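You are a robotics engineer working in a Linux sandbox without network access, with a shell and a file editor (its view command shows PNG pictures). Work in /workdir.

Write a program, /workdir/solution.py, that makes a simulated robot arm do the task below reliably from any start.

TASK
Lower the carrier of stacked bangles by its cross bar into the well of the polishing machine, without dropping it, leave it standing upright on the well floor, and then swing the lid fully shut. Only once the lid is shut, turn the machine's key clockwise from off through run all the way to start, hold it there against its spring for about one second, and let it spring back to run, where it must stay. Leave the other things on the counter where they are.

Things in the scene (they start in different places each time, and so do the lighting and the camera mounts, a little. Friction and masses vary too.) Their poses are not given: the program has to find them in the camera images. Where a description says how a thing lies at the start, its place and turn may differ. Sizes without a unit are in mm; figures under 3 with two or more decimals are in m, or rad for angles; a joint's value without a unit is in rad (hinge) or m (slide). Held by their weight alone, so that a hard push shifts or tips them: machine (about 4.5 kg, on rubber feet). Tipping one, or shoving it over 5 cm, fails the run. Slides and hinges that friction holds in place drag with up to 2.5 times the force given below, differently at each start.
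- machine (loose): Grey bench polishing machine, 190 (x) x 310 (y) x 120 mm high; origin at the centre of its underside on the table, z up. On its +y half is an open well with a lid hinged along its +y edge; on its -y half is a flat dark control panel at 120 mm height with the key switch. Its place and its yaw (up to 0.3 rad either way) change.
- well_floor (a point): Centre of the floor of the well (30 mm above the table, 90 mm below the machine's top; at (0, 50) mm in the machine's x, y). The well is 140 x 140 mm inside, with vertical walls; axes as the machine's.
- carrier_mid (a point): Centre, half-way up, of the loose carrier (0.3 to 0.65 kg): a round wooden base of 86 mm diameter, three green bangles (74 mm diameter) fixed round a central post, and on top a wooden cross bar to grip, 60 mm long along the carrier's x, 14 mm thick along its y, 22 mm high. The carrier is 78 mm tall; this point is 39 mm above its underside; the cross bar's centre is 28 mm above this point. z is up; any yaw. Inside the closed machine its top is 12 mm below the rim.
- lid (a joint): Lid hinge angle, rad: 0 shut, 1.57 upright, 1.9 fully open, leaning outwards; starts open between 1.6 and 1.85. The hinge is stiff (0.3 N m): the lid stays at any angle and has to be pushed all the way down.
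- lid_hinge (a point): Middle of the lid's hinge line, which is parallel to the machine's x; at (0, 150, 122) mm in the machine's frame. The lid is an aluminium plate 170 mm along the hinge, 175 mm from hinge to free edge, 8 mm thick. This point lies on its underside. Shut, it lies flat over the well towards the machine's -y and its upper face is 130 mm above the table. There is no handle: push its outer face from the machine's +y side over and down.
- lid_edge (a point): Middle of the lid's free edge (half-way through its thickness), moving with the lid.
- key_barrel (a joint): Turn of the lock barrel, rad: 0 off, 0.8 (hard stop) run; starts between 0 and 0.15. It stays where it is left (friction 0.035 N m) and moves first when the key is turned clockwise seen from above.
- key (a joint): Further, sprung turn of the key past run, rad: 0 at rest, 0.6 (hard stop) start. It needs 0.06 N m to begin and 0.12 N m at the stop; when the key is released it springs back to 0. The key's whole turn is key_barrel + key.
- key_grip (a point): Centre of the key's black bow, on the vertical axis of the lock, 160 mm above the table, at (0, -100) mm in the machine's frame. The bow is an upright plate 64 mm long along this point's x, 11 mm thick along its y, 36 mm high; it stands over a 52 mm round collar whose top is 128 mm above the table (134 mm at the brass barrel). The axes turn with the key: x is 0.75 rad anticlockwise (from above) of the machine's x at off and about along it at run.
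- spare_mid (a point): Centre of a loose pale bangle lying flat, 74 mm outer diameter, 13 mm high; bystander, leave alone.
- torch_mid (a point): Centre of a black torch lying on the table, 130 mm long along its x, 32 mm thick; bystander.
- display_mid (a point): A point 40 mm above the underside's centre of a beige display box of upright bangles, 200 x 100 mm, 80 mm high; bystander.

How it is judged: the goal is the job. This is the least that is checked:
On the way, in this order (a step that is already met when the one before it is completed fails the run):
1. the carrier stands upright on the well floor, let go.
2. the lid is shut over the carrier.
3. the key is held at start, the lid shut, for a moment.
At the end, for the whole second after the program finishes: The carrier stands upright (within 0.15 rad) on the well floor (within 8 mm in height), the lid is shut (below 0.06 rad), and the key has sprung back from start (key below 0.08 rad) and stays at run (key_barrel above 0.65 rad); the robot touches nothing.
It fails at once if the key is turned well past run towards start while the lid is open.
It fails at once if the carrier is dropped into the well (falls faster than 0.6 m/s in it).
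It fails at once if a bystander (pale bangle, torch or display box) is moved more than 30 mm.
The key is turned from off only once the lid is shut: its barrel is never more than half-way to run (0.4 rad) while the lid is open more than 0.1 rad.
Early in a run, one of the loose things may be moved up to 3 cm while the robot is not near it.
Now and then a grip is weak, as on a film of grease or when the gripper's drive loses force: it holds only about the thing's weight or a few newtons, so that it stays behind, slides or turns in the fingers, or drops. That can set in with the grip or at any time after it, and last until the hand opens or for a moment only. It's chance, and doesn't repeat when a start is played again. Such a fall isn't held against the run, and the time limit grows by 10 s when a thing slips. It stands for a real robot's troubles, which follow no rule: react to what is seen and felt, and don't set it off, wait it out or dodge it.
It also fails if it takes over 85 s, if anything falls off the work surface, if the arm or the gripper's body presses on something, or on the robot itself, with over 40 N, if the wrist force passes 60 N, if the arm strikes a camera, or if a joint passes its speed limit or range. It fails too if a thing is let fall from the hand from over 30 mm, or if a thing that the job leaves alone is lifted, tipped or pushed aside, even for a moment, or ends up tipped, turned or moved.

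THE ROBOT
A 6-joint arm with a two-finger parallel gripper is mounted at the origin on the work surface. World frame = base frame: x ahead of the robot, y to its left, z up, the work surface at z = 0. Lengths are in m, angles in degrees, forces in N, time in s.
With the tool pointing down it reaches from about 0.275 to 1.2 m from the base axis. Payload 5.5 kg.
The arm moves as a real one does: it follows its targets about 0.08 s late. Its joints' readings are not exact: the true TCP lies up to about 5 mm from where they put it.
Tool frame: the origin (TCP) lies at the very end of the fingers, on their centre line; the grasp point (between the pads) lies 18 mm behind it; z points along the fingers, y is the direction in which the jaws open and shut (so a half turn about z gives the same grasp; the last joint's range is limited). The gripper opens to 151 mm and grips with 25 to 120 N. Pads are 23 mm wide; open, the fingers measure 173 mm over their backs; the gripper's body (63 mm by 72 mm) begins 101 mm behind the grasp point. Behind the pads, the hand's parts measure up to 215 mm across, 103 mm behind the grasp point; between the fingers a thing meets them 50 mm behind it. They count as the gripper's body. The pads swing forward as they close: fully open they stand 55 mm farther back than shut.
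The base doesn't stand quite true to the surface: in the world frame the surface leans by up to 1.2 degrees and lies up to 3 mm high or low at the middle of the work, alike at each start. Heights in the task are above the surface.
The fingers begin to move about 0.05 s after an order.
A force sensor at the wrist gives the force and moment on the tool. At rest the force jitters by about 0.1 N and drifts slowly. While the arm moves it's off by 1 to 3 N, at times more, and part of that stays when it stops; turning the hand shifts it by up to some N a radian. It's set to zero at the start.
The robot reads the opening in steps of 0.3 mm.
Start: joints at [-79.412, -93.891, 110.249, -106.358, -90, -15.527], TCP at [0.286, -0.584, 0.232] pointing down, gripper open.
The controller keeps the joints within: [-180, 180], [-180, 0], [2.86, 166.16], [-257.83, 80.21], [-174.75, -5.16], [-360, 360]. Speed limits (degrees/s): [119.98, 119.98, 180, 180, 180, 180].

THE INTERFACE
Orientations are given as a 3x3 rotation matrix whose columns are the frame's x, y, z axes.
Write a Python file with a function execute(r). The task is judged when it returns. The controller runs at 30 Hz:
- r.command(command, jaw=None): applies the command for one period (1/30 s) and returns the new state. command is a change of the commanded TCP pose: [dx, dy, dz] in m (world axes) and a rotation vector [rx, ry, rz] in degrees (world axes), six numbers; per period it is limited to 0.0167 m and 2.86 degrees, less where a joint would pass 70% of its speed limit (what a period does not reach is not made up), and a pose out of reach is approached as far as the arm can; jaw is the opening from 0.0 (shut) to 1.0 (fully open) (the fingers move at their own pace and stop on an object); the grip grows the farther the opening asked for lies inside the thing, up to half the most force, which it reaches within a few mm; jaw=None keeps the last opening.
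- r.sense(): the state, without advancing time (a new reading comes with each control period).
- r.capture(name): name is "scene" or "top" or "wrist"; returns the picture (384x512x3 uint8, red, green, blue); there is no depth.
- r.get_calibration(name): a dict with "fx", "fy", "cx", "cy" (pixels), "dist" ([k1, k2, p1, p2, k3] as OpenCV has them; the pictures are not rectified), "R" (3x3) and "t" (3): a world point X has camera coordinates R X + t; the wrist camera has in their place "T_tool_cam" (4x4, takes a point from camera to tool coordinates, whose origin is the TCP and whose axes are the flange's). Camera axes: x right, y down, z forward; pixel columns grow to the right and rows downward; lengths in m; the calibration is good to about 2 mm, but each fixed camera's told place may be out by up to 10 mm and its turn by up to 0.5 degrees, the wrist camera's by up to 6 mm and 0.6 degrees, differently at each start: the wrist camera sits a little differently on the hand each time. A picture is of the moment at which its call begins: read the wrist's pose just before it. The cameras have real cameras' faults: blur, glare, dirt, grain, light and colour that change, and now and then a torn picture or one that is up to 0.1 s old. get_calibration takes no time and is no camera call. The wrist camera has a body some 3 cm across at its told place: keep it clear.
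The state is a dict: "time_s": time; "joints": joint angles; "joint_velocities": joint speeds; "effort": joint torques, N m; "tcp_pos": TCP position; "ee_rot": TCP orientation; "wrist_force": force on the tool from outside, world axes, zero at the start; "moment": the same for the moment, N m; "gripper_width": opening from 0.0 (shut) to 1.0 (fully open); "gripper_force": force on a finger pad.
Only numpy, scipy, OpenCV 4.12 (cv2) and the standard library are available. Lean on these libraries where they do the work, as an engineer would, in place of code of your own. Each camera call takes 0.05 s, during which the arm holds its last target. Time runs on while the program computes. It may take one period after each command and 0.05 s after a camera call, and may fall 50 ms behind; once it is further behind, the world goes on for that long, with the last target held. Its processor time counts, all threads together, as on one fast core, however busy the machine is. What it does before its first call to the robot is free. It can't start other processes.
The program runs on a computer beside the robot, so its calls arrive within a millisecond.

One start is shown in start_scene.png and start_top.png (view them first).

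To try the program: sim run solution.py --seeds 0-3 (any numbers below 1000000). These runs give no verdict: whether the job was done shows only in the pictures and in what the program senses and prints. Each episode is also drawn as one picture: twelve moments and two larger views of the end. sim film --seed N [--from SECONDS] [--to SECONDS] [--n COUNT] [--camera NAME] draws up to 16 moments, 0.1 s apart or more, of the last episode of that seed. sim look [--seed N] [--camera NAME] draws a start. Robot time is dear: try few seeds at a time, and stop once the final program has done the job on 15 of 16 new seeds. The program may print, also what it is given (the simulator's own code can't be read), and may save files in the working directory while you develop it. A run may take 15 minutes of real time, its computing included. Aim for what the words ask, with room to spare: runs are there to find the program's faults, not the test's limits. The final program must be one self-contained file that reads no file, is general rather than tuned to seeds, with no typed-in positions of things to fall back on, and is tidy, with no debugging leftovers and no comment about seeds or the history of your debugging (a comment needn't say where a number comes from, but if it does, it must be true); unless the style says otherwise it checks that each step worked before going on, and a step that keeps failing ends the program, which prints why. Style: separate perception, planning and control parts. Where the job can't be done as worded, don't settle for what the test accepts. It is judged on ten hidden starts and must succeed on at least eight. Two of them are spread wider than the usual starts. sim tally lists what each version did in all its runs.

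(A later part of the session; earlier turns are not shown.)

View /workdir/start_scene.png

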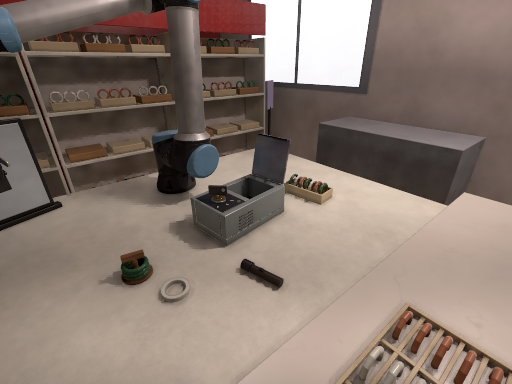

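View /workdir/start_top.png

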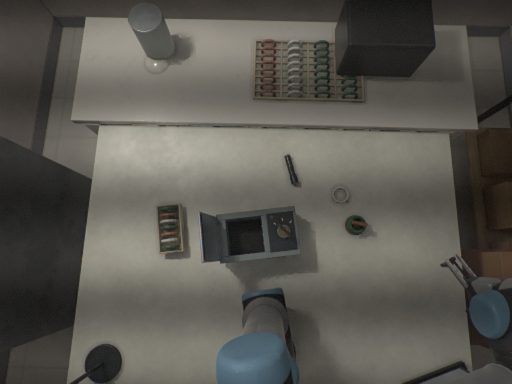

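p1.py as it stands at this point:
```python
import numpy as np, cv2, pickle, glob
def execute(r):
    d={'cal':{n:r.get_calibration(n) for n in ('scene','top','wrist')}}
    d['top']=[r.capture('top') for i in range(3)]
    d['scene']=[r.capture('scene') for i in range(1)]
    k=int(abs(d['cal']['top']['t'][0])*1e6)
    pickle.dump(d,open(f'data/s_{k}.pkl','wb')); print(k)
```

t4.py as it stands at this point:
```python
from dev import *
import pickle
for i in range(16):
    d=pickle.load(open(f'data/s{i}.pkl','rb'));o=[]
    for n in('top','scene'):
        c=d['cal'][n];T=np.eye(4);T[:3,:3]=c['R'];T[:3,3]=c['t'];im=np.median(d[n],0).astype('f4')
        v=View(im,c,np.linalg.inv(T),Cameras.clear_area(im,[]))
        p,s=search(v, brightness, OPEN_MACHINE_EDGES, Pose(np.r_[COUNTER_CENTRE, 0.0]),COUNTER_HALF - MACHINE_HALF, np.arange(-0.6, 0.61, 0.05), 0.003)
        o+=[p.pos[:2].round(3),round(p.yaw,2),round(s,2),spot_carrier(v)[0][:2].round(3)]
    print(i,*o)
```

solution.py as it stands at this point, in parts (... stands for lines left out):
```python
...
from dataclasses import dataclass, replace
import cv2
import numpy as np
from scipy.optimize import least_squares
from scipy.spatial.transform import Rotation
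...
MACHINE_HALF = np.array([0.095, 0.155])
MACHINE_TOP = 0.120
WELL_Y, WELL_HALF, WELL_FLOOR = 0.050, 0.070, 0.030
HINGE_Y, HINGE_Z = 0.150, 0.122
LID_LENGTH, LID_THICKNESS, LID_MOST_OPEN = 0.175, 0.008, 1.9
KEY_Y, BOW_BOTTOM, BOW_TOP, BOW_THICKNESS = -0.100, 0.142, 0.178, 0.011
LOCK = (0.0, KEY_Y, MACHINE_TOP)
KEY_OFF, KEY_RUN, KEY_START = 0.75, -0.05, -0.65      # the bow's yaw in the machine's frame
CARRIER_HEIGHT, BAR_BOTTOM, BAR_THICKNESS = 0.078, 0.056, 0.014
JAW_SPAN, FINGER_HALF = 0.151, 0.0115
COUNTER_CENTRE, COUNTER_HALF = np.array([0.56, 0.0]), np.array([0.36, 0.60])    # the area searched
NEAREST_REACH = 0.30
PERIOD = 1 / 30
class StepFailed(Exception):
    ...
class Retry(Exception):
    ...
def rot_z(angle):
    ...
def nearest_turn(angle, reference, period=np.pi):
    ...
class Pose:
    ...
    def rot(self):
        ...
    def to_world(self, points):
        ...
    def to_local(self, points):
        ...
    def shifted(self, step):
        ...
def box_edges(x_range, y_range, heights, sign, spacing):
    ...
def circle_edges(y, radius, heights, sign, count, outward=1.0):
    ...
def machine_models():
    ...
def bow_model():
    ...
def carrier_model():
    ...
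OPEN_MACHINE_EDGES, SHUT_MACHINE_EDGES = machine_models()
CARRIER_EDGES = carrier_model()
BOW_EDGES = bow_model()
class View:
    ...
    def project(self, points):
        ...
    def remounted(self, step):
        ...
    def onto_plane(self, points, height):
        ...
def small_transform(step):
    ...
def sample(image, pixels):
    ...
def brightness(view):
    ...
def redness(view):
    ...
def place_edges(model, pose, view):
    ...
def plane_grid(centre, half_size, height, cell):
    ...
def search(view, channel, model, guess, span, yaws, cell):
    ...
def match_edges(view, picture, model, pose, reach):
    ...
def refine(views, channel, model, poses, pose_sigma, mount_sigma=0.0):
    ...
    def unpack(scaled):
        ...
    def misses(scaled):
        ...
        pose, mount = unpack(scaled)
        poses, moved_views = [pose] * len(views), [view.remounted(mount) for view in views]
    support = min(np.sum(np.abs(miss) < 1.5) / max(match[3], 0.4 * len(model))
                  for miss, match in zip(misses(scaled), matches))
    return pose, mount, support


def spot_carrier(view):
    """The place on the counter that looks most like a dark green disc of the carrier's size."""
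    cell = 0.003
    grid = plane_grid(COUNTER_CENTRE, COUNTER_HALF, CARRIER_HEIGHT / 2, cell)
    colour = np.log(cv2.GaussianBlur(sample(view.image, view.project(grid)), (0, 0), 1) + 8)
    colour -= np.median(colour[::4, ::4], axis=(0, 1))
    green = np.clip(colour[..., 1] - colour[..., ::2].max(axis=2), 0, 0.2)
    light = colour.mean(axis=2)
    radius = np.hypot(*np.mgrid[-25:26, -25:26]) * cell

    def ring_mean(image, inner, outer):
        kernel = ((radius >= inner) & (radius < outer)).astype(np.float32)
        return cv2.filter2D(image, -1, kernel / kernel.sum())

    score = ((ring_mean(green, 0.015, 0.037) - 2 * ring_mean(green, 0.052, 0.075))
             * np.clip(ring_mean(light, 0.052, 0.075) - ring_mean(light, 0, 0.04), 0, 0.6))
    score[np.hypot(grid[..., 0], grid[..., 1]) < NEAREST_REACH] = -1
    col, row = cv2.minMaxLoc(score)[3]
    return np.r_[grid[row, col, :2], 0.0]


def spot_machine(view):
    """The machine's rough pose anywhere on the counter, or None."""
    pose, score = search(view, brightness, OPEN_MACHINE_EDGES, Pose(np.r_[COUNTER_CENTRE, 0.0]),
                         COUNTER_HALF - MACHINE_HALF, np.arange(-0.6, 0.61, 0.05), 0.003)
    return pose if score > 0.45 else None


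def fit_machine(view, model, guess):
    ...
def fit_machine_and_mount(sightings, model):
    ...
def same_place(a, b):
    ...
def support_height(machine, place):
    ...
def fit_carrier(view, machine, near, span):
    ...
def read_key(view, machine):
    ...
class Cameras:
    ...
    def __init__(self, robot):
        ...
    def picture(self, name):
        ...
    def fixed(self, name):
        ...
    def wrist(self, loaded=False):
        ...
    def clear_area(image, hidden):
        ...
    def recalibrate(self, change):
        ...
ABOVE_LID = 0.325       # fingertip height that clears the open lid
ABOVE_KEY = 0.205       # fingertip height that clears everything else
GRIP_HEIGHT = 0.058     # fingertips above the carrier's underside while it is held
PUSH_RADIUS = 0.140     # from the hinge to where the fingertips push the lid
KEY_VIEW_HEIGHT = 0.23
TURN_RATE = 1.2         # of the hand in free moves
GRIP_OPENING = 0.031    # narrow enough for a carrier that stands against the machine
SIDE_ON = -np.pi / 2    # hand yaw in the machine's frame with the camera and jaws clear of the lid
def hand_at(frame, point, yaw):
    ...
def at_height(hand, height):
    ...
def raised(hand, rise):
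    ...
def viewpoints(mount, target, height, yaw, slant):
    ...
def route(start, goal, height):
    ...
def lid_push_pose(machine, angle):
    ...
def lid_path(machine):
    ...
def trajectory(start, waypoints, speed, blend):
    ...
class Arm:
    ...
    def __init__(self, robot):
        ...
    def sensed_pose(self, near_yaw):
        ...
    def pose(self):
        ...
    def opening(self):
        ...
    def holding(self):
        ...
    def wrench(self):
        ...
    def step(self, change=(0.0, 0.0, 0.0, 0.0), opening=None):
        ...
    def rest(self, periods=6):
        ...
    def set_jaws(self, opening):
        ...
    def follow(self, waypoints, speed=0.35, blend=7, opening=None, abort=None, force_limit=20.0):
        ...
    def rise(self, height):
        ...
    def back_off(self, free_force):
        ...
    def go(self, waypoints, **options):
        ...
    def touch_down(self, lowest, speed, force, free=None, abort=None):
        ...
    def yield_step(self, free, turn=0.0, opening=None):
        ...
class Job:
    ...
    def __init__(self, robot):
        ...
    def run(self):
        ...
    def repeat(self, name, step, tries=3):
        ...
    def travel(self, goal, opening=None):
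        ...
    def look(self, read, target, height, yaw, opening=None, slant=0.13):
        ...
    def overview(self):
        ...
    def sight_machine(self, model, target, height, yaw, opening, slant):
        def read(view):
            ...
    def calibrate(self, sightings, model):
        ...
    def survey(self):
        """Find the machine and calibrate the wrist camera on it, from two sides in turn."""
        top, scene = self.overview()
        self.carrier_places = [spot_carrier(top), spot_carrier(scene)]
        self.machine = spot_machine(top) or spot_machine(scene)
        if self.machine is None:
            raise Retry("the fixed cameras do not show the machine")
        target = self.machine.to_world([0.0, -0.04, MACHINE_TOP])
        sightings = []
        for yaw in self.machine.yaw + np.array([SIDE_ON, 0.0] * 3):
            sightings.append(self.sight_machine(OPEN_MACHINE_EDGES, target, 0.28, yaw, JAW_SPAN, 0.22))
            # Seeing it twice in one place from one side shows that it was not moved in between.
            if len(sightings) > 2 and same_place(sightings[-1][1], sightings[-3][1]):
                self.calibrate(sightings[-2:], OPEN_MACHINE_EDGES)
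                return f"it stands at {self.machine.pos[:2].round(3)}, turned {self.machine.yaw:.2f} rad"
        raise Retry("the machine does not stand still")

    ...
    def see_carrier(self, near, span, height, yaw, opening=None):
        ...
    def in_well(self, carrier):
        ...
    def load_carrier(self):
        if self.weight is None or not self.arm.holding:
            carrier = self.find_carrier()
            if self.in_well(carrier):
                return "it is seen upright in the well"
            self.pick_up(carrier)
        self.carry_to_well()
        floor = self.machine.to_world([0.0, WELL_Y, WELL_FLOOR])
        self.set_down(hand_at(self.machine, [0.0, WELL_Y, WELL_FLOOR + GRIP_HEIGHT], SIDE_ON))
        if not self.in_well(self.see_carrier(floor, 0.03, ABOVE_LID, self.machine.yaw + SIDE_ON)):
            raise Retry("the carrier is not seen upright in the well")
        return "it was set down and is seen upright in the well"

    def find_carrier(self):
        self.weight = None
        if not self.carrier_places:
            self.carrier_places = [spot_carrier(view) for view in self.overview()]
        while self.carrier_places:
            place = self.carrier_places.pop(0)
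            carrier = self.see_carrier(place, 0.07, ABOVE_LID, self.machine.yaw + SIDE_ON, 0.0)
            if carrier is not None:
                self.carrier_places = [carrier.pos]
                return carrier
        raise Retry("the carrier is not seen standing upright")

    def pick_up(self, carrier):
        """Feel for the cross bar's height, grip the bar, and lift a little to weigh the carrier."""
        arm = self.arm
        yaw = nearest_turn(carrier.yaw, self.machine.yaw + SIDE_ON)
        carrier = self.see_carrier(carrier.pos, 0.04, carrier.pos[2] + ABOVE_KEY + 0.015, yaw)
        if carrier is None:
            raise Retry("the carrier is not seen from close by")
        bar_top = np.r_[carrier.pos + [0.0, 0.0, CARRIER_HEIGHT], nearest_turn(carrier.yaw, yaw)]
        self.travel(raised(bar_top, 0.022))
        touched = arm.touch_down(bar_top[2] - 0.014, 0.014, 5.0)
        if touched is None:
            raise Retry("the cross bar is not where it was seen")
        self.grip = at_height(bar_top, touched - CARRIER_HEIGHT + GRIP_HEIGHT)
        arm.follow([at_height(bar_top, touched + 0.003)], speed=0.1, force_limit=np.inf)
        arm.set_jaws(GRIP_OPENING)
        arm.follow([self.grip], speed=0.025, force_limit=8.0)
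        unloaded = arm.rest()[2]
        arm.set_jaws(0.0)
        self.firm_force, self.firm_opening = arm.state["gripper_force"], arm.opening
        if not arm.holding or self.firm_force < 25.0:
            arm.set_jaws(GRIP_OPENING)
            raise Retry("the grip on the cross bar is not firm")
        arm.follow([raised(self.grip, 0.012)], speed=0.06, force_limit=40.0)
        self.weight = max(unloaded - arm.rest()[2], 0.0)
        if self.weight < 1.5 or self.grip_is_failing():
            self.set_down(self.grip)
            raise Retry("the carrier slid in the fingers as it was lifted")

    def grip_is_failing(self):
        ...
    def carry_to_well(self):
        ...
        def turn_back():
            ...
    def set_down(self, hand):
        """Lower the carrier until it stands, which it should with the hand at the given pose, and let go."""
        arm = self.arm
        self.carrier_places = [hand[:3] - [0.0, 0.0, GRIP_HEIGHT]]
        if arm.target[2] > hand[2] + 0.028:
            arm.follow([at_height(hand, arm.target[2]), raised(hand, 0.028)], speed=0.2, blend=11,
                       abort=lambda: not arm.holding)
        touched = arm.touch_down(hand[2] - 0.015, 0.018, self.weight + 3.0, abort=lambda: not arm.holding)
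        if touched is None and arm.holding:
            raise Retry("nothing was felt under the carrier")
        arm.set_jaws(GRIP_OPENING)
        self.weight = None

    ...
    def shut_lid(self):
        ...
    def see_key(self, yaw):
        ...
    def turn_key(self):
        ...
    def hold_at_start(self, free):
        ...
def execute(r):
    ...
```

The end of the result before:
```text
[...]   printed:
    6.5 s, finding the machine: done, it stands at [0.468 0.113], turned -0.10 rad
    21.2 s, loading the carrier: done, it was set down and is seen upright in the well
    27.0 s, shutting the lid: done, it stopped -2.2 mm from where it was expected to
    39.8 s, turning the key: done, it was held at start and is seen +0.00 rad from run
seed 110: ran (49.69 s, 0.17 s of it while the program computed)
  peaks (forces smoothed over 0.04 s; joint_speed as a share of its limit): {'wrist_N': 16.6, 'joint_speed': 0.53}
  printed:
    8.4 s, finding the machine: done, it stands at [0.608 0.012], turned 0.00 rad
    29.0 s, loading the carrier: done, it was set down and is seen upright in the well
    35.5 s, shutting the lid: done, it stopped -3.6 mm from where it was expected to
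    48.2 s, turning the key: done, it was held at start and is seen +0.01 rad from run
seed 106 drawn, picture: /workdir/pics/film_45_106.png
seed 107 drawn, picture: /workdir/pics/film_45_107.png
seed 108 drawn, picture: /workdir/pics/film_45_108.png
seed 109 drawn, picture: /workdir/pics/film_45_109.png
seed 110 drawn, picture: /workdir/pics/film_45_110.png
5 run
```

```bash
cd /workdir; sim film --seed 110 --from 0 --to 22 --n 16 --camera top; sim run solution.py --seeds 111-115; cp $(ls -t pics/part_*_110.png | head -1) m.png
```

View /workdir/m.png

```text
picture: /workdir/pics/part_4_110.png
seed 111: ran (41.83 s, 0.25 s of it while the program computed)
  peaks (forces smoothed over 0.04 s; joint_speed as a share of its limit): {'wrist_N': 18.82, 'joint_speed': 0.43}
  printed:
    6.4 s, finding the machine: done, it stands at [ 0.605 -0.04 ], turned 0.11 rad
    21.8 s, loading the carrier: done, it was set down and is seen upright in the well
    27.6 s, shutting the lid: done, it stopped -2.1 mm from where it was expected to
    40.4 s, turning the key: done, it was held at start and is seen -0.00 rad from run
seed 112: ran (43.6 s, 0.28 s of it while the program computed)
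  peaks (forces smoothed over 0.04 s; joint_speed as a share of its limit): {'wrist_N': 17.0, 'joint_speed': 0.65}
  printed:
    6.8 s, finding the machine: done, it stands at [0.555 0.126], turned -0.28 rad
    22.9 s, loading the carrier: done, it was set down and is seen upright in the well
    29.2 s, shutting the lid: done, it stopped -3.2 mm from where it was expected to
    42.1 s, turning the key: done, it was held at start and is seen -0.00 rad from run
seed 113: ran (43.75 s, 0.25 s of it while the program computed)
  peaks (forces smoothed over 0.04 s; joint_speed as a share of its limit): {'wrist_N': 19.44, 'joint_speed': 0.41}
  printed:
    8.5 s, finding the machine: done, it stands at [0.567 0.074], turned 0.07 rad
    23.8 s, loading the carrier: done, it was set down and is seen upright in the well
    29.6 s, shutting the lid: done, it stopped -1.7 mm from where it was expected to
    42.3 s, turning the key: done, it was held at start and is seen +0.00 rad from run
seed 114: ran (43.1 s, 0.23 s of it while the program computed)
  peaks (forces smoothed over 0.04 s; joint_speed as a share of its limit): {'wrist_N': 15.96, 'joint_speed': 0.42}
  printed:
    8.3 s, finding the machine: done, it stands at [ 0.671 -0.052], turned 0.13 rad
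    23.2 s, loading the carrier: done, it was set down and is seen upright in the well
    28.8 s, shutting the lid: done, it stopped +1.8 mm from where it was expected to
    41.6 s, turning the key: done, it was held at start and is seen +0.00 rad from run
seed 115: ran (40.74 s, 0.23 s of it while the program computed)
  peaks (forces smoothed over 0.04 s; joint_speed as a share of its limit): {'wrist_N': 19.1, 'joint_speed': 0.43}
  printed:
    6.5 s, finding the machine: done, it stands at [0.565 0.03 ], turned 0.19 rad
    21.0 s, loading the carrier: done, it was set down and is seen upright in the well
    26.5 s, shutting the lid: done, it stopped +4.1 mm from where it was expected to
    39.3 s, turning the key: done, it was held at start and is seen -0.01 rad from run
seed 111 drawn, picture: /workdir/pics/film_50_111.png
seed 112 drawn, picture: /workdir/pics/film_50_112.png
seed 113 drawn, picture: /workdir/pics/film_50_113.png
seed 114 drawn, picture: /workdir/pics/film_50_114.png
seed 115 drawn, picture: /workdir/pics/film_50_115.png
5 run
```

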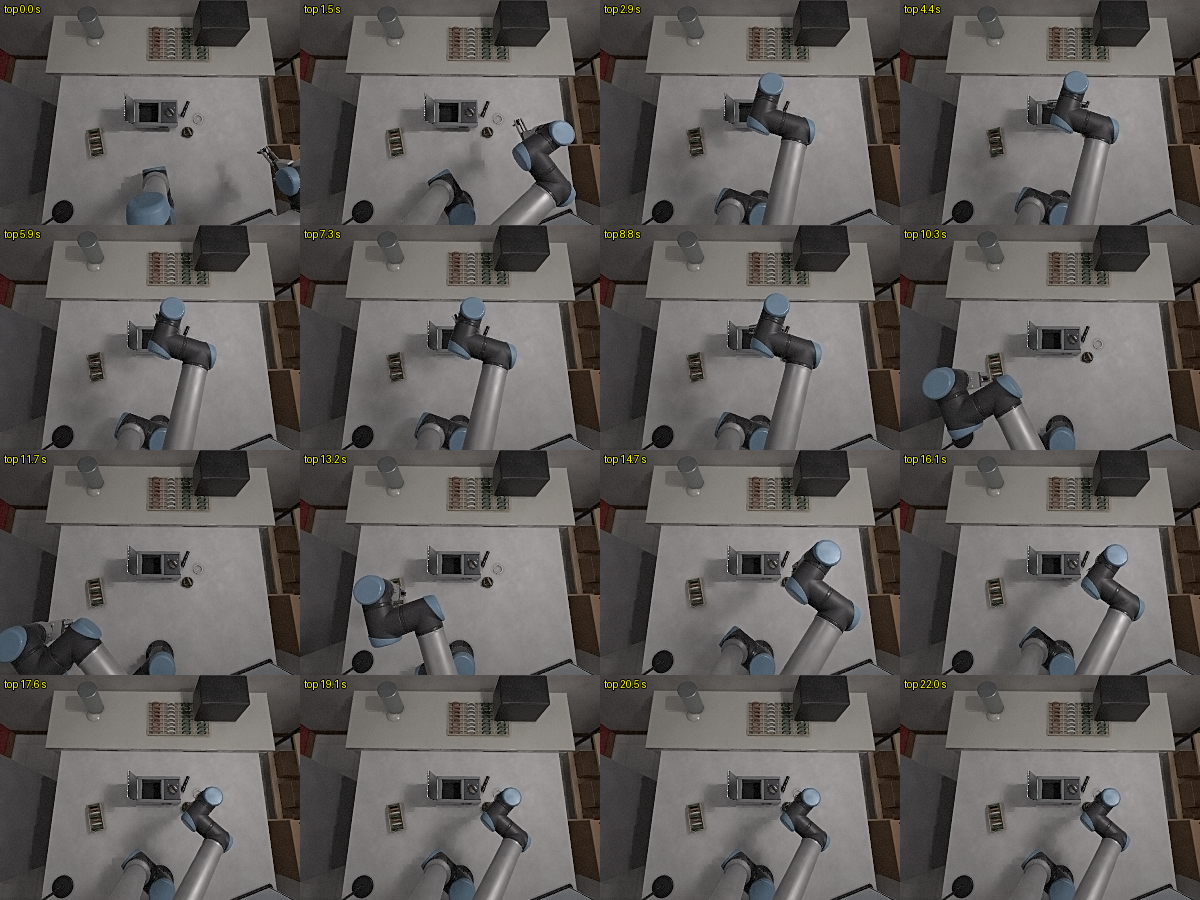

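```bash
cd /workdir; sed -i "s/range(1)\]/range(3)]/" p1.py; sim run p1.py --seeds 110 | tail -3; mv data/s_*.pkl data/s16.pkl
cat > t5.py <<'E'
from dev import *
import pickle,inspect,dev
src=inspect.getsource(dev.spot_carrier).replace("    col, row =","    return grid,score,green\n    col, row =");exec(src)
def views(i):
    d=pickle.load(open(f'data/s{i}.pkl','rb'));o=[]
    for n in('top','scene'):
        c=d['cal'][n];T=np.eye(4);T[:3,:3]=c['R'];T[:3,3]=c['t'];im=np.median(d[n],0).astype('f4')
        o.append(View(im,c,np.linalg.inv(T),Cameras.clear_area(im,[])))
    return o
if __name__=='__main__':
  rows=[]
  for v in views(16):
    g,s,gr=spot_carrier(v);_,m,_,l=cv2.minMaxLoc(s);print(m,g[l[1],l[0]])
    rows.append(np.hstack([sample(v.image,v.project(g))[...,::-1]*1.3,np.dstack([gr*1200]*3),np.dstack([s/m*255]*3)]))
  cv2.imwrite('m.png',cv2.resize(np.hstack(rows).clip(0,255).astype('u1'),None,fx=1.3,fy=1.3))
E
python3 t5.py
```

View /workdir/m.png

```text
  printed:
    65117
1 run
0.008458157069981098 [0.308 0.438 0.039]
0.06272966414690018 [ 0.53  -0.219  0.039]
```

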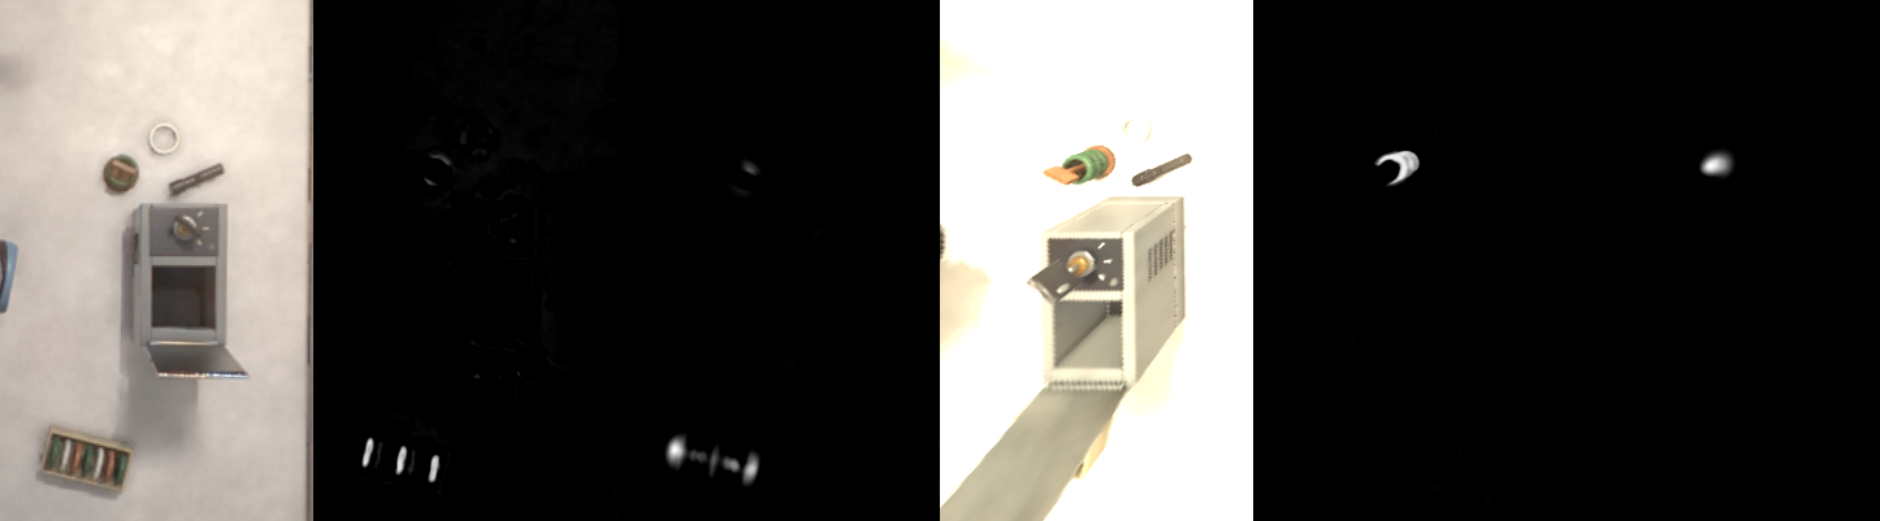

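```bash
cd /workdir; python3 - <<'E'
s=open('dev.py').read()
def R(a,b):
    global s
    assert a in s,a
    s=s.replace(a,b)
a=s.index("def spot_carrier");b=s.index("def spot_machine")
s=s[:a]+'''def carrier_likeness(view, grid, cell):
    """How much each place of a grid looks like a dark green disc of the carrier's size."""
    colour = np.log(cv2.GaussianBlur(sample(view.image, view.project(grid)), (0, 0), 1) + 8)
    colour -= np.median(colour[::4, ::4], axis=(0, 1))
    green = np.clip(colour[..., 1] - colour[..., ::2].max(axis=2), 0, 0.2)
    light = colour.mean(axis=2)
    radius = np.hypot(*np.mgrid[-25:26, -25:26]) * cell

    def ring_mean(image, inner, outer):
        kernel = ((radius >= inner) & (radius < outer)).astype(np.float32)
        return cv2.filter2D(image, -1, kernel / kernel.sum())

    greener = ring_mean(green, 0.015, 0.037) - 2 * ring_mean(green, 0.052, 0.075)
    darker = ring_mean(light, 0.052, 0.075) - ring_mean(light, 0, 0.04)
    return np.maximum(greener, 0) * np.clip(darker, 0, 0.6)


def spot_carrier(views):
    """The two likeliest places of the carrier on the counter, judged from all the views together."""
    cell = 0.003
    grid = plane_grid(COUNTER_CENTRE, COUNTER_HALF, CARRIER_HEIGHT / 2, cell)
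    # The blur lets views add up that disagree a little about the place.
    score = cv2.GaussianBlur(sum(carrier_likeness(view, grid, cell) for view in views), (0, 0), 0.012 / cell)
    score[np.hypot(grid[..., 0], grid[..., 1]) < NEAREST_REACH] = -1
    places = []
    for _ in range(2):
        col, row = cv2.minMaxLoc(score)[3]
        print(round(score.max(), 4), grid[row, col, :2].round(3), end=' ')  #DEBUG
        places.append(np.r_[grid[row, col, :2], 0.0])
        cv2.circle(score, (col, row), round(0.08 / cell), -1, cv2.FILLED)
    return places


'''+s[b:]
R("[spot_carrier(top), spot_carrier(scene)]","spot_carrier([top, scene])")
R("[spot_carrier(view) for view in self.overview()]","spot_carrier(self.overview())")
R('''        floor = self.machine.to_world([0.0, WELL_Y, WELL_FLOOR])
        self.set_down(hand_at(self.machine, [0.0, WELL_Y, WELL_FLOOR + GRIP_HEIGHT], SIDE_ON))
''','''        floor = self.machine.to_world([0.0, WELL_Y, WELL_FLOOR])
        higher = self.set_down(hand_at(self.machine, [0.0, WELL_Y, WELL_FLOOR + GRIP_HEIGHT], SIDE_ON))
''')
R('''            raise Retry("the carrier is not seen upright in the well")
''','''            raise Retry("the carrier is not seen upright in the well")
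        # The felt height of the floor is truer than the seen one, and the lid is checked against it.
        self.machine = replace(self.machine, pos=self.machine.pos + [0.0, 0.0, higher])
''')
R('''        """Lower the carrier until it stands, which it should with the hand at the given pose, and let go."""
''','''        """Lower the carrier until it stands, which it should with the hand at the given pose, and let go.

        Returns how much higher than that it stood, or zero if a failing grip spoilt the measurement.
        """
''')
R('''        arm.set_jaws(GRIP_OPENING)
        self.weight = None

''','''        higher = 0.0 if touched is None or self.grip_is_failing() else touched - hand[2]
        arm.set_jaws(GRIP_OPENING)
        self.weight = None
        return higher

''')
open('dev.py','w').write(s)
open('solution.py','w').write(''.join(l for l in s.splitlines(True) if '#DEBUG' not in l))
E
cat > t6.py <<'E'
from dev import *
import pickle
exec("def views"+open('t5.py').read().split("def views")[1].split("if __name__")[0])
for i in range(17): print(i,end=' ');spot_carrier(views(i));print()
E
python3 t6.py
```

```text
0 0.0778 [ 0.68  -0.219] 0.0139 [0.473 0.456] 
1 0.0574 [ 0.608 -0.411] 0.0085 [ 0.545 -0.36 ] 
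2 0.0719 [ 0.56 -0.18] 0.0064 [0.542 0.48 ] 
3 0.0696 [ 0.611 -0.27 ] 0.0066 [0.521 0.486] 
4 0.0668 [ 0.653 -0.252] 0.0135 [0.464 0.507] 
5 0.0637 [ 0.533 -0.216] 0.019 [0.467 0.474] 
6 0.0431 [ 0.563 -0.366] 0.0093 [0.515 0.489] 
7 0.0855 [ 0.59  -0.405] 0.0243 [0.536 0.474] 
8 0.05 [ 0.485 -0.279] 0.015 [0.509 0.429] 
9 0.0772 [ 0.485 -0.156] 0.0257 [0.461 0.495] 
10 0.0627 [ 0.662 -0.288] 0.0181 [0.515 0.42 ] 
11 0.0559 [ 0.518 -0.183] 0.0223 [0.509 0.465] 
12 0.056 [ 0.611 -0.201] 0.0045 [0.53  0.453] 
13 0.0698 [ 0.671 -0.198] 0.0122 [0.482 0.486] 
14 0.0613 [ 0.56  -0.366] 0.0055 [0.371 0.522] 
15 0.0684 [ 0.497 -0.381] 0.0198 [0.458 0.471] 
16 0.0423 [ 0.539 -0.219] 0.0052 [0.311 0.438]
```

```bash
cd /workdir; sed -i 's/see_carrier(place, 0.07,/see_carrier(place, 0.09,/' dev.py solution.py; sim run solution.py --seeds 200-205 | grep -v "^  printed"
```

```text
seed 200: ran (41.69 s, 0.24 s of it while the program computed)
  peaks (forces smoothed over 0.04 s; joint_speed as a share of its limit): {'wrist_N': 17.89, 'joint_speed': 0.44}
    6.8 s, finding the machine: done, it stands at [0.585 0.146], turned -0.18 rad
    21.8 s, loading the carrier: done, it was set down and is seen upright in the well
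    27.5 s, shutting the lid: done, it stopped -0.5 mm from where it was expected to
    40.2 s, turning the key: done, it was held at start and is seen -0.00 rad from run
seed 201: ran (41.47 s, 0.32 s of it while the program computed)
  peaks (forces smoothed over 0.04 s; joint_speed as a share of its limit): {'wrist_N': 19.26, 'joint_speed': 0.43}
    6.4 s, finding the machine: done, it stands at [ 0.571 -0.037], turned 0.05 rad
    21.6 s, loading the carrier: done, it was set down and is seen upright in the well
    27.1 s, shutting the lid: done, it stopped -0.6 mm from where it was expected to
    40.0 s, turning the key: done, it was held at start and is seen -0.00 rad from run
seed 202: ran (52.84 s, 0.26 s of it while the program computed)
  peaks (forces smoothed over 0.04 s; joint_speed as a share of its limit): {'wrist_N': 18.66, 'joint_speed': 0.41}
    7.0 s, finding the machine: done, it stands at [0.581 0.187], turned 0.11 rad
    16.4 s, loading the carrier: the carrier slid in the fingers as it was lifted
    32.8 s, loading the carrier: done, it was set down and is seen upright in the well
    38.5 s, shutting the lid: done, it stopped -0.7 mm from where it was expected to
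    51.4 s, turning the key: done, it was held at start and is seen -0.01 rad from run
seed 203: ran (40.83 s, 0.25 s of it while the program computed)
  peaks (forces smoothed over 0.04 s; joint_speed as a share of its limit): {'wrist_N': 17.85, 'joint_speed': 0.42}
    6.6 s, finding the machine: done, it stands at [0.574 0.033], turned -0.16 rad
    20.7 s, loading the carrier: done, it was set down and is seen upright in the well
    26.6 s, shutting the lid: done, it stopped -0.7 mm from where it was expected to
    39.4 s, turning the key: done, it was held at start and is seen -0.01 rad from run
seed 204: ran (42.93 s, 0.24 s of it while the program computed)
  peaks (forces smoothed over 0.04 s; joint_speed as a share of its limit): {'wrist_N': 18.34, 'joint_speed': 0.43}
    6.9 s, finding the machine: done, it stands at [0.467 0.216], turned -0.16 rad
    22.5 s, loading the carrier: done, it was set down and is seen upright in the well
    28.7 s, shutting the lid: done, it stopped -0.4 mm from where it was expected to
    41.5 s, turning the key: done, it was held at start and is seen -0.00 rad from run
seed 205: ran (41.17 s, 0.18 s of it while the program computed)
  peaks (forces smoothed over 0.04 s; joint_speed as a share of its limit): {'wrist_N': 16.77, 'joint_speed': 0.46}
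    6.2 s, finding the machine: done, it stands at [ 0.489 -0.037], turned -0.19 rad
    21.1 s, loading the carrier: done, it was set down and is seen upright in the well
    27.0 s, shutting the lid: done, it stopped -0.6 mm from where it was expected to
    39.7 s, turning the key: done, it was held at start and is seen +0.00 rad from run
seed 200 drawn, picture: /workdir/pics/film_57_200.png
seed 201 drawn, picture: /workdir/pics/film_57_201.png
seed 202 drawn, picture: /workdir/pics/film_57_202.png
seed 203 drawn, picture: /workdir/pics/film_57_203.png
seed 204 drawn, picture: /workdir/pics/film_57_204.png
seed 205 drawn, picture: /workdir/pics/film_57_205.png
6 run
```

```bash
cd /workdir; sim run solution.py --seeds 206-210 | grep -v "^  printed"| grep -v drawn;  sim run solution.py --seeds 211-215 | grep -v "^  printed" | grep -v drawn
python3 - <<'E'
import cv2,glob,numpy as np
o=[]
for s in range(200,216):
    a=cv2.imread(glob.glob(f'pics/film_*_{s}.png')[0])
    o.append(np.hstack([a[75:225,20:230],a[525:675,920:1130],cv2.resize(a[675:950,:450],(245,150))]))
cv2.imwrite('m.png',np.vstack([np.hstack(o[i:i+2]) for i in range(0,16,2)]))
E
sim tally solution.py; grep -n -i "debug\|seed" solution.py
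```

View /workdir/m.png

```text
seed 206: ran (41.44 s, 0.26 s of it while the program computed)
  peaks (forces smoothed over 0.04 s; joint_speed as a share of its limit): {'wrist_N': 16.57, 'joint_speed': 0.41}
    6.9 s, finding the machine: done, it stands at [0.58  0.151], turned -0.09 rad
    21.4 s, loading the carrier: done, it was set down and is seen upright in the well
    27.0 s, shutting the lid: done, it stopped -0.6 mm from where it was expected to
    40.0 s, turning the key: done, it was held at start and is seen +0.00 rad from run
seed 207: ran (53.51 s, 0.26 s of it while the program computed)
  peaks (forces smoothed over 0.04 s; joint_speed as a share of its limit): {'wrist_N': 20.17, 'joint_speed': 0.55}
    6.9 s, finding the machine: done, it stands at [0.592 0.17 ], turned 0.04 rad
    17.0 s, loading the carrier: the grip weakened, so the carrier was put back
    33.7 s, loading the carrier: done, it was set down and is seen upright in the well
    39.3 s, shutting the lid: done, it stopped -1.0 mm from where it was expected to
    52.1 s, turning the key: done, it was held at start and is seen +0.00 rad from run
seed 208: ran (44.03 s, 0.23 s of it while the program computed)
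  peaks (forces smoothed over 0.04 s; joint_speed as a share of its limit): {'wrist_N': 19.07, 'joint_speed': 0.43}
    8.5 s, finding the machine: done, it stands at [0.476 0.112], turned 0.03 rad
    24.3 s, loading the carrier: done, it was set down and is seen upright in the well
    29.9 s, shutting the lid: done, it stopped -0.7 mm from where it was expected to
    42.6 s, turning the key: done, it was held at start and is seen -0.00 rad from run
seed 209: ran (41.85 s, 0.3 s of it while the program computed)
  peaks (forces smoothed over 0.04 s; joint_speed as a share of its limit): {'wrist_N': 14.98, 'joint_speed': 0.55}
    6.5 s, finding the machine: done, it stands at [0.529 0.034], turned -0.29 rad
    21.5 s, loading the carrier: done, it was set down and is seen upright in the well
    27.5 s, shutting the lid: done, it stopped -0.4 mm from where it was expected to
    40.4 s, turning the key: done, it was held at start and is seen +0.01 rad from run
seed 210: ran (49.16 s, 0.24 s of it while the program computed)
  peaks (forces smoothed over 0.04 s; joint_speed as a share of its limit): {'wrist_N': 20.24, 'joint_speed': 0.45}
    6.3 s, finding the machine: done, it stands at [ 0.477 -0.004], turned 0.08 rad
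    14.9 s, loading the carrier: the grip weakened, so the carrier was put back
    29.2 s, loading the carrier: done, it was set down and is seen upright in the well
    34.8 s, shutting the lid: done, it stopped -0.6 mm from where it was expected to
    47.7 s, turning the key: done, it was held at start and is seen +0.01 rad from run
5 run
seed 211: ran (42.53 s, 0.25 s of it while the program computed)
  peaks (forces smoothed over 0.04 s; joint_speed as a share of its limit): {'wrist_N': 18.92, 'joint_speed': 0.42}
    6.6 s, finding the machine: done, it stands at [0.478 0.107], turned 0.08 rad
    22.1 s, loading the carrier: done, it was set down and is seen upright in the well
    28.3 s, shutting the lid: done, it stopped -0.7 mm from where it was expected to
    41.1 s, turning the key: done, it was held at start and is seen +0.01 rad from run
seed 212: ran (41.08 s, 0.27 s of it while the program computed)
  peaks (forces smoothed over 0.04 s; joint_speed as a share of its limit): {'wrist_N': 17.42, 'joint_speed': 0.44}
    6.5 s, finding the machine: done, it stands at [0.485 0.066], turned 0.18 rad
    20.9 s, loading the carrier: done, it was set down and is seen upright in the well
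    26.8 s, shutting the lid: done, it stopped -0.4 mm from where it was expected to
    39.6 s, turning the key: done, it was held at start and is seen +0.00 rad from run
seed 213: ran (43.33 s, 0.24 s of it while the program computed)
  peaks (forces smoothed over 0.04 s; joint_speed as a share of its limit): {'wrist_N': 18.78, 'joint_speed': 0.43}
    6.9 s, finding the machine: done, it stands at [0.483 0.229], turned -0.07 rad
    23.3 s, loading the carrier: done, it was set down and is seen upright in the well
    29.0 s, shutting the lid: done, it stopped -0.5 mm from where it was expected to
    41.9 s, turning the key: done, it was held at start and is seen -0.01 rad from run
seed 214: ran (40.33 s, 0.25 s of it while the program computed)
  peaks (forces smoothed over 0.04 s; joint_speed as a share of its limit): {'wrist_N': 20.51, 'joint_speed': 0.44}
    6.5 s, finding the machine: done, it stands at [0.458 0.074], turned 0.24 rad
    20.6 s, loading the carrier: done, it was set down and is seen upright in the well
    26.1 s, shutting the lid: done, it stopped -0.3 mm from where it was expected to
    38.9 s, turning the key: done, it was held at start and is seen -0.00 rad from run
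seed 215: ran (41.34 s, 0.23 s of it while the program computed)
  peaks (forces smoothed over 0.04 s; joint_speed as a share of its limit): {'wrist_N': 17.22, 'joint_speed': 0.42}
    6.6 s, finding the machine: done, it stands at [0.635 0.041], turned 0.22 rad
    21.4 s, loading the carrier: done, it was set down and is seen upright in the well
    27.0 s, shutting the lid: done, it stopped -0.5 mm from where it was expected to
    39.9 s, turning the key: done, it was held at start and is seen +0.00 rad from run
5 run
versions 1-2: 17 runs
version 3, p2.py: 2 runs, on seeds 8-9; peak wrist force 2 N, highest fall 0 mm, largest shift of a thing to be left alone 0 mm
version 4, trial.py: 1 runs, on seeds 8; peak wrist force 21 N, highest fall 0 mm, largest shift of a thing to be left alone 0 mm
version 5, trial.py: 6 runs, on seeds 9-14; peak wrist force 41 N, highest fall 0 mm, largest shift of a thing to be left alone 0 mm
version 6, trial.py: 3 runs, on seeds 10,13-14; peak wrist force 20 N, highest fall 0 mm, largest shift of a thing to be left alone 0 mm
version 7, trial.py: 1 runs, on seeds 1; peak wrist force 16 N, highest fall 0 mm, largest shift of a thing to be left alone 0 mm
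version 8, trial.py: 1 runs, on seeds 3; peak wrist force 18 N, highest fall 18 mm, largest shift of a thing to be left alone 0 mm
version 9, trial.py: 1 runs, on seeds 4; peak wrist force 12 N, highest fall 114 mm, largest shift of a thing to be left alone 0 mm
version 10, trial.py: 1 runs, on seeds 1; peak wrist force 19 N, highest fall 142 mm, largest shift of a thing to be left alone 28 mm
version 11, trial.py: 1 runs, on seeds 5; peak wrist force 18 N, highest fall 0 mm, largest shift of a thing to be left alone 0 mm
version 12, solution.py: 16 runs, on seeds 100-115; peak wrist force 20 N, highest fall 0 mm, largest shift of a thing to be left alone 0 mm
version 13, p1.py: 1 runs, on seeds 110; peak wrist force 0 N, highest fall 0 mm, largest shift of a thing to be left alone 0 mm
version 14, solution.py as it stands: 16 runs, on seeds 200-215; peak wrist force 20 N, highest fall 15 mm, largest shift of a thing to be left alone 0 mm
```

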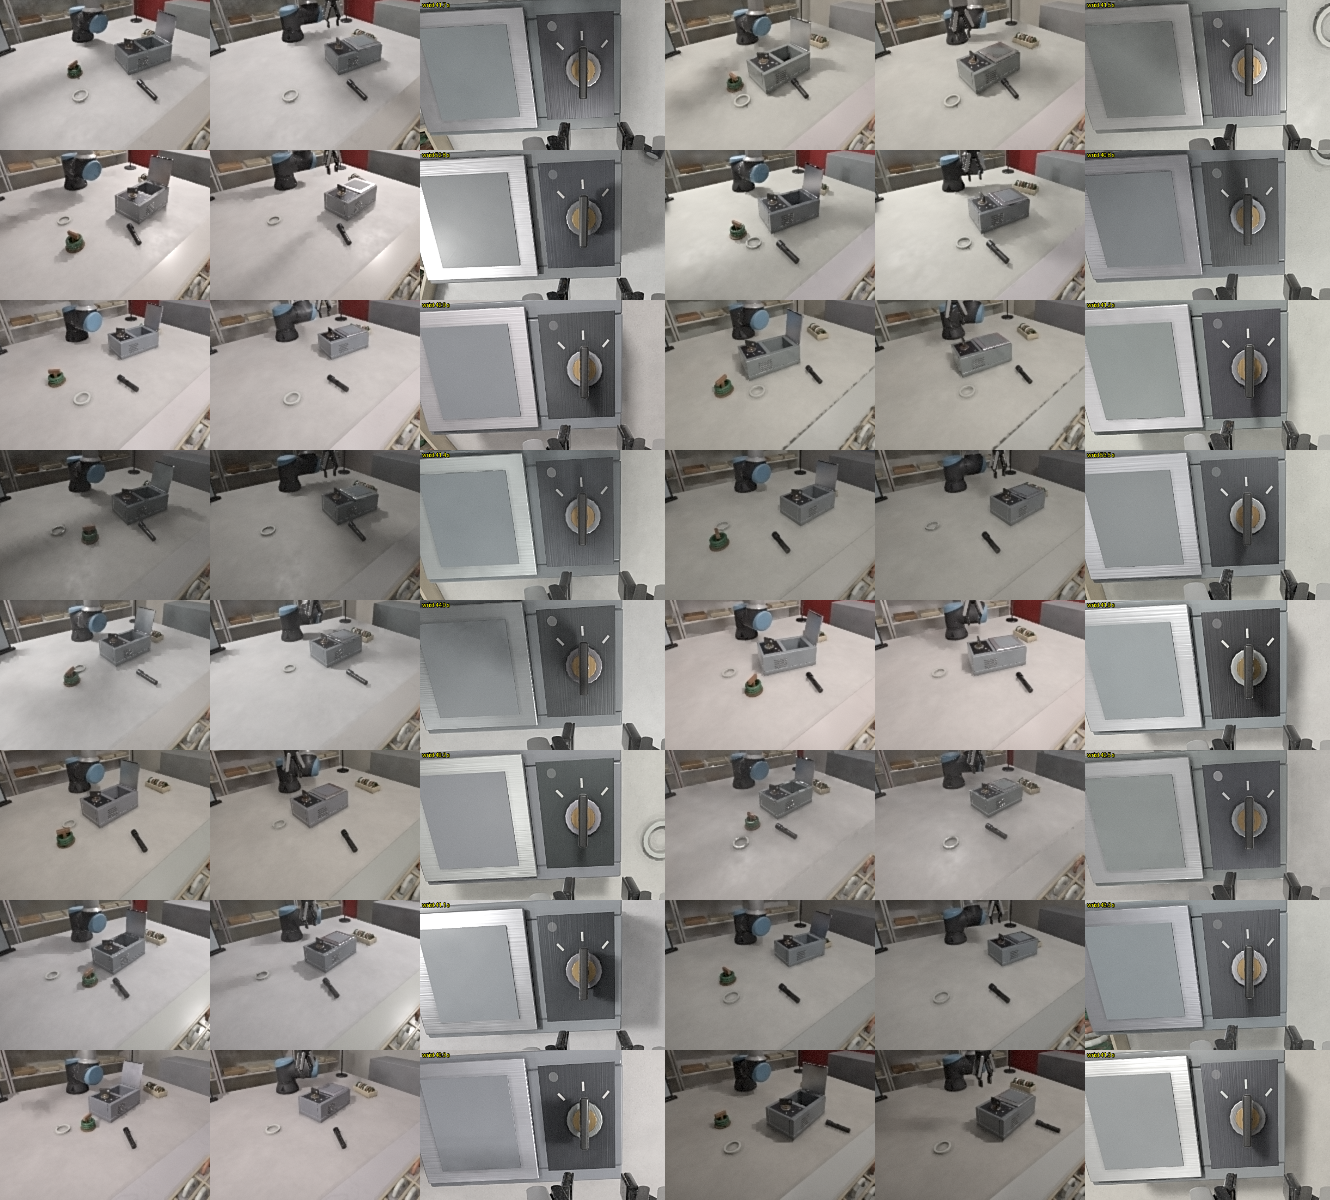

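```bash
cd /workdir; sim film --seed 207 --from 15.7 --to 17.3 --n 8 --camera wrist; sim film --seed 210 --from 13.7 --to 15.2 --n 8 --camera wrist; python3 -c "
import cv2,glob,numpy as np
cv2.imwrite('m.png',np.vstack([cv2.imread(glob.glob(f'pics/part_*_{s}.png')[0]) for s in (207,210)]))"
mkdir -p scratch; mv p?.py t?.py part?.py base.py rect.py show.py plot.py shim.py inj*.py trial.py dev.py g?.sh last.txt data scratch/; rm -rf __pycache__; ls
```

View /workdir/m.png

```text
picture: /workdir/pics/part_5_207.png
picture: /workdir/pics/part_6_210.png
m.png
pics
scratch
solution.py
start_scene.png
start_top.png
```

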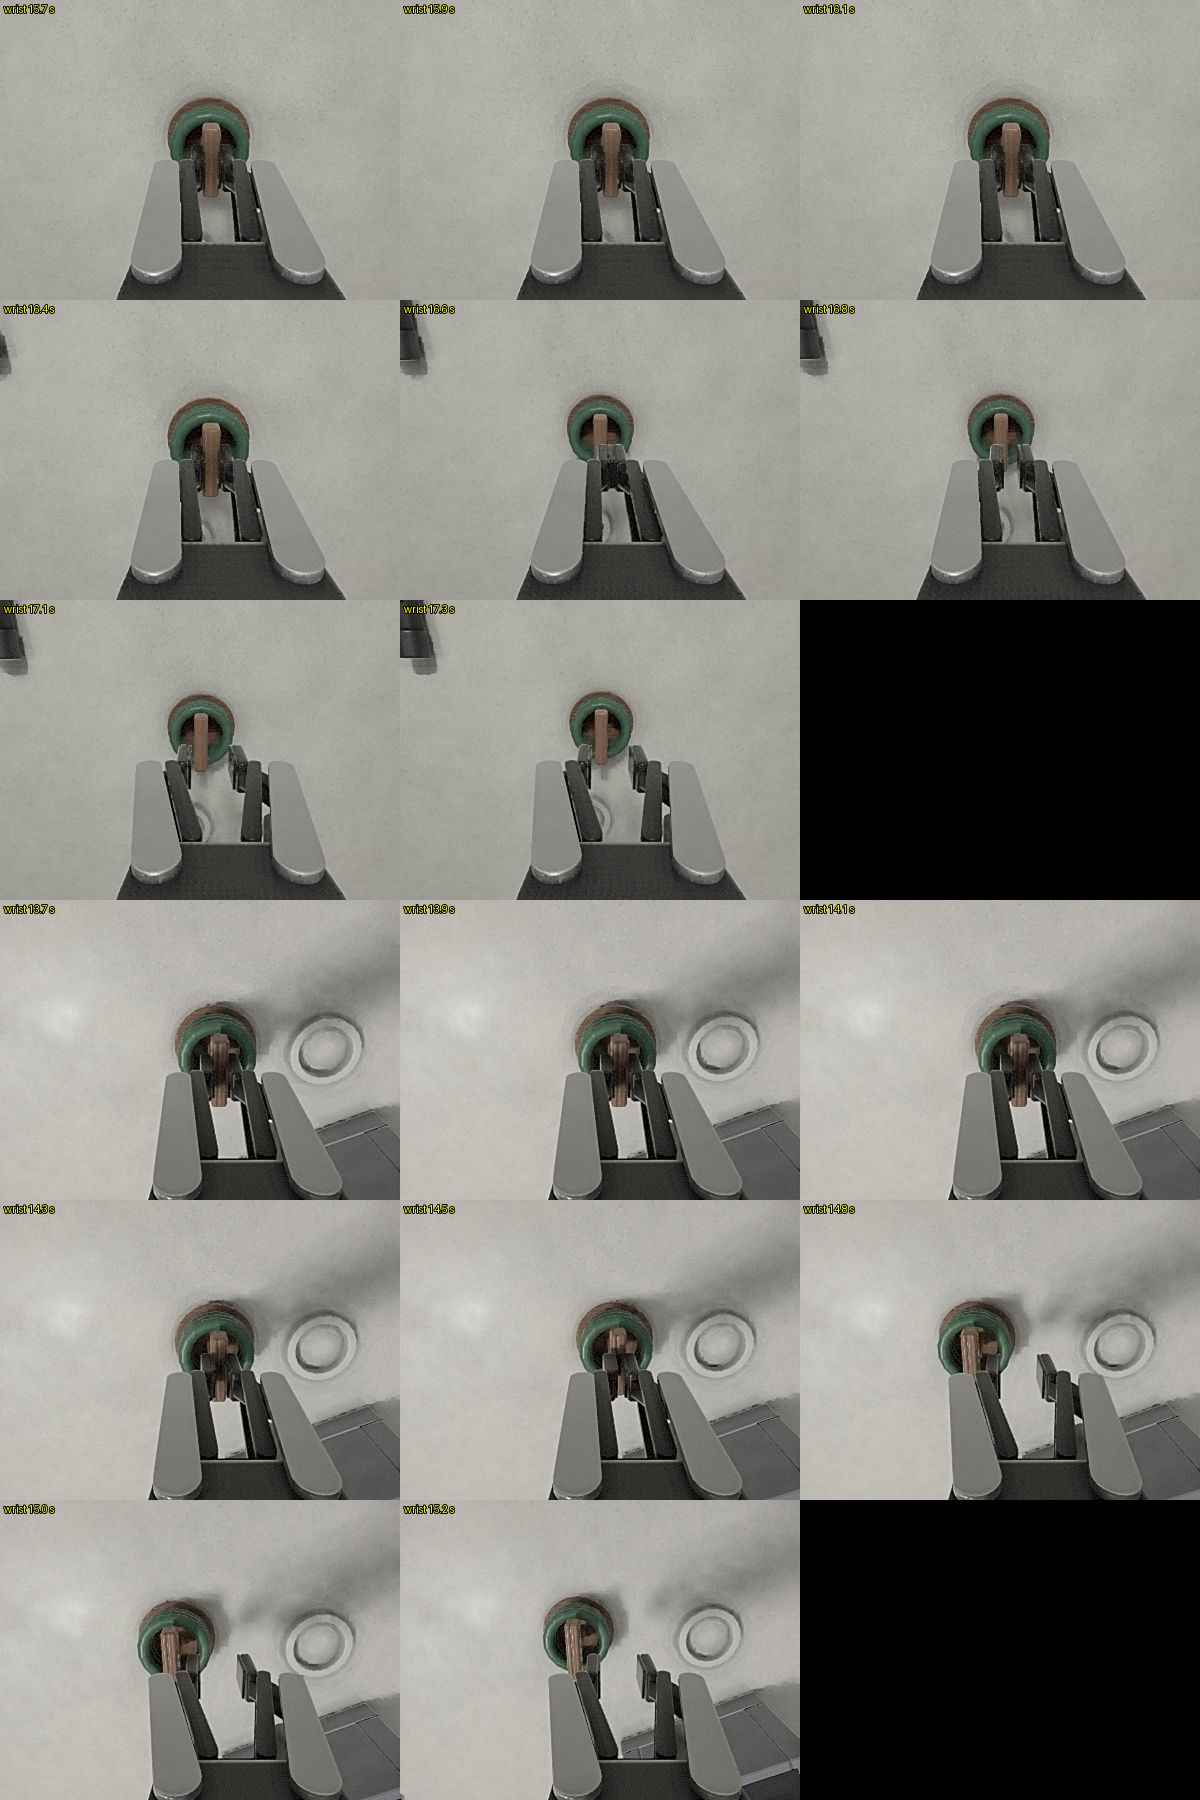

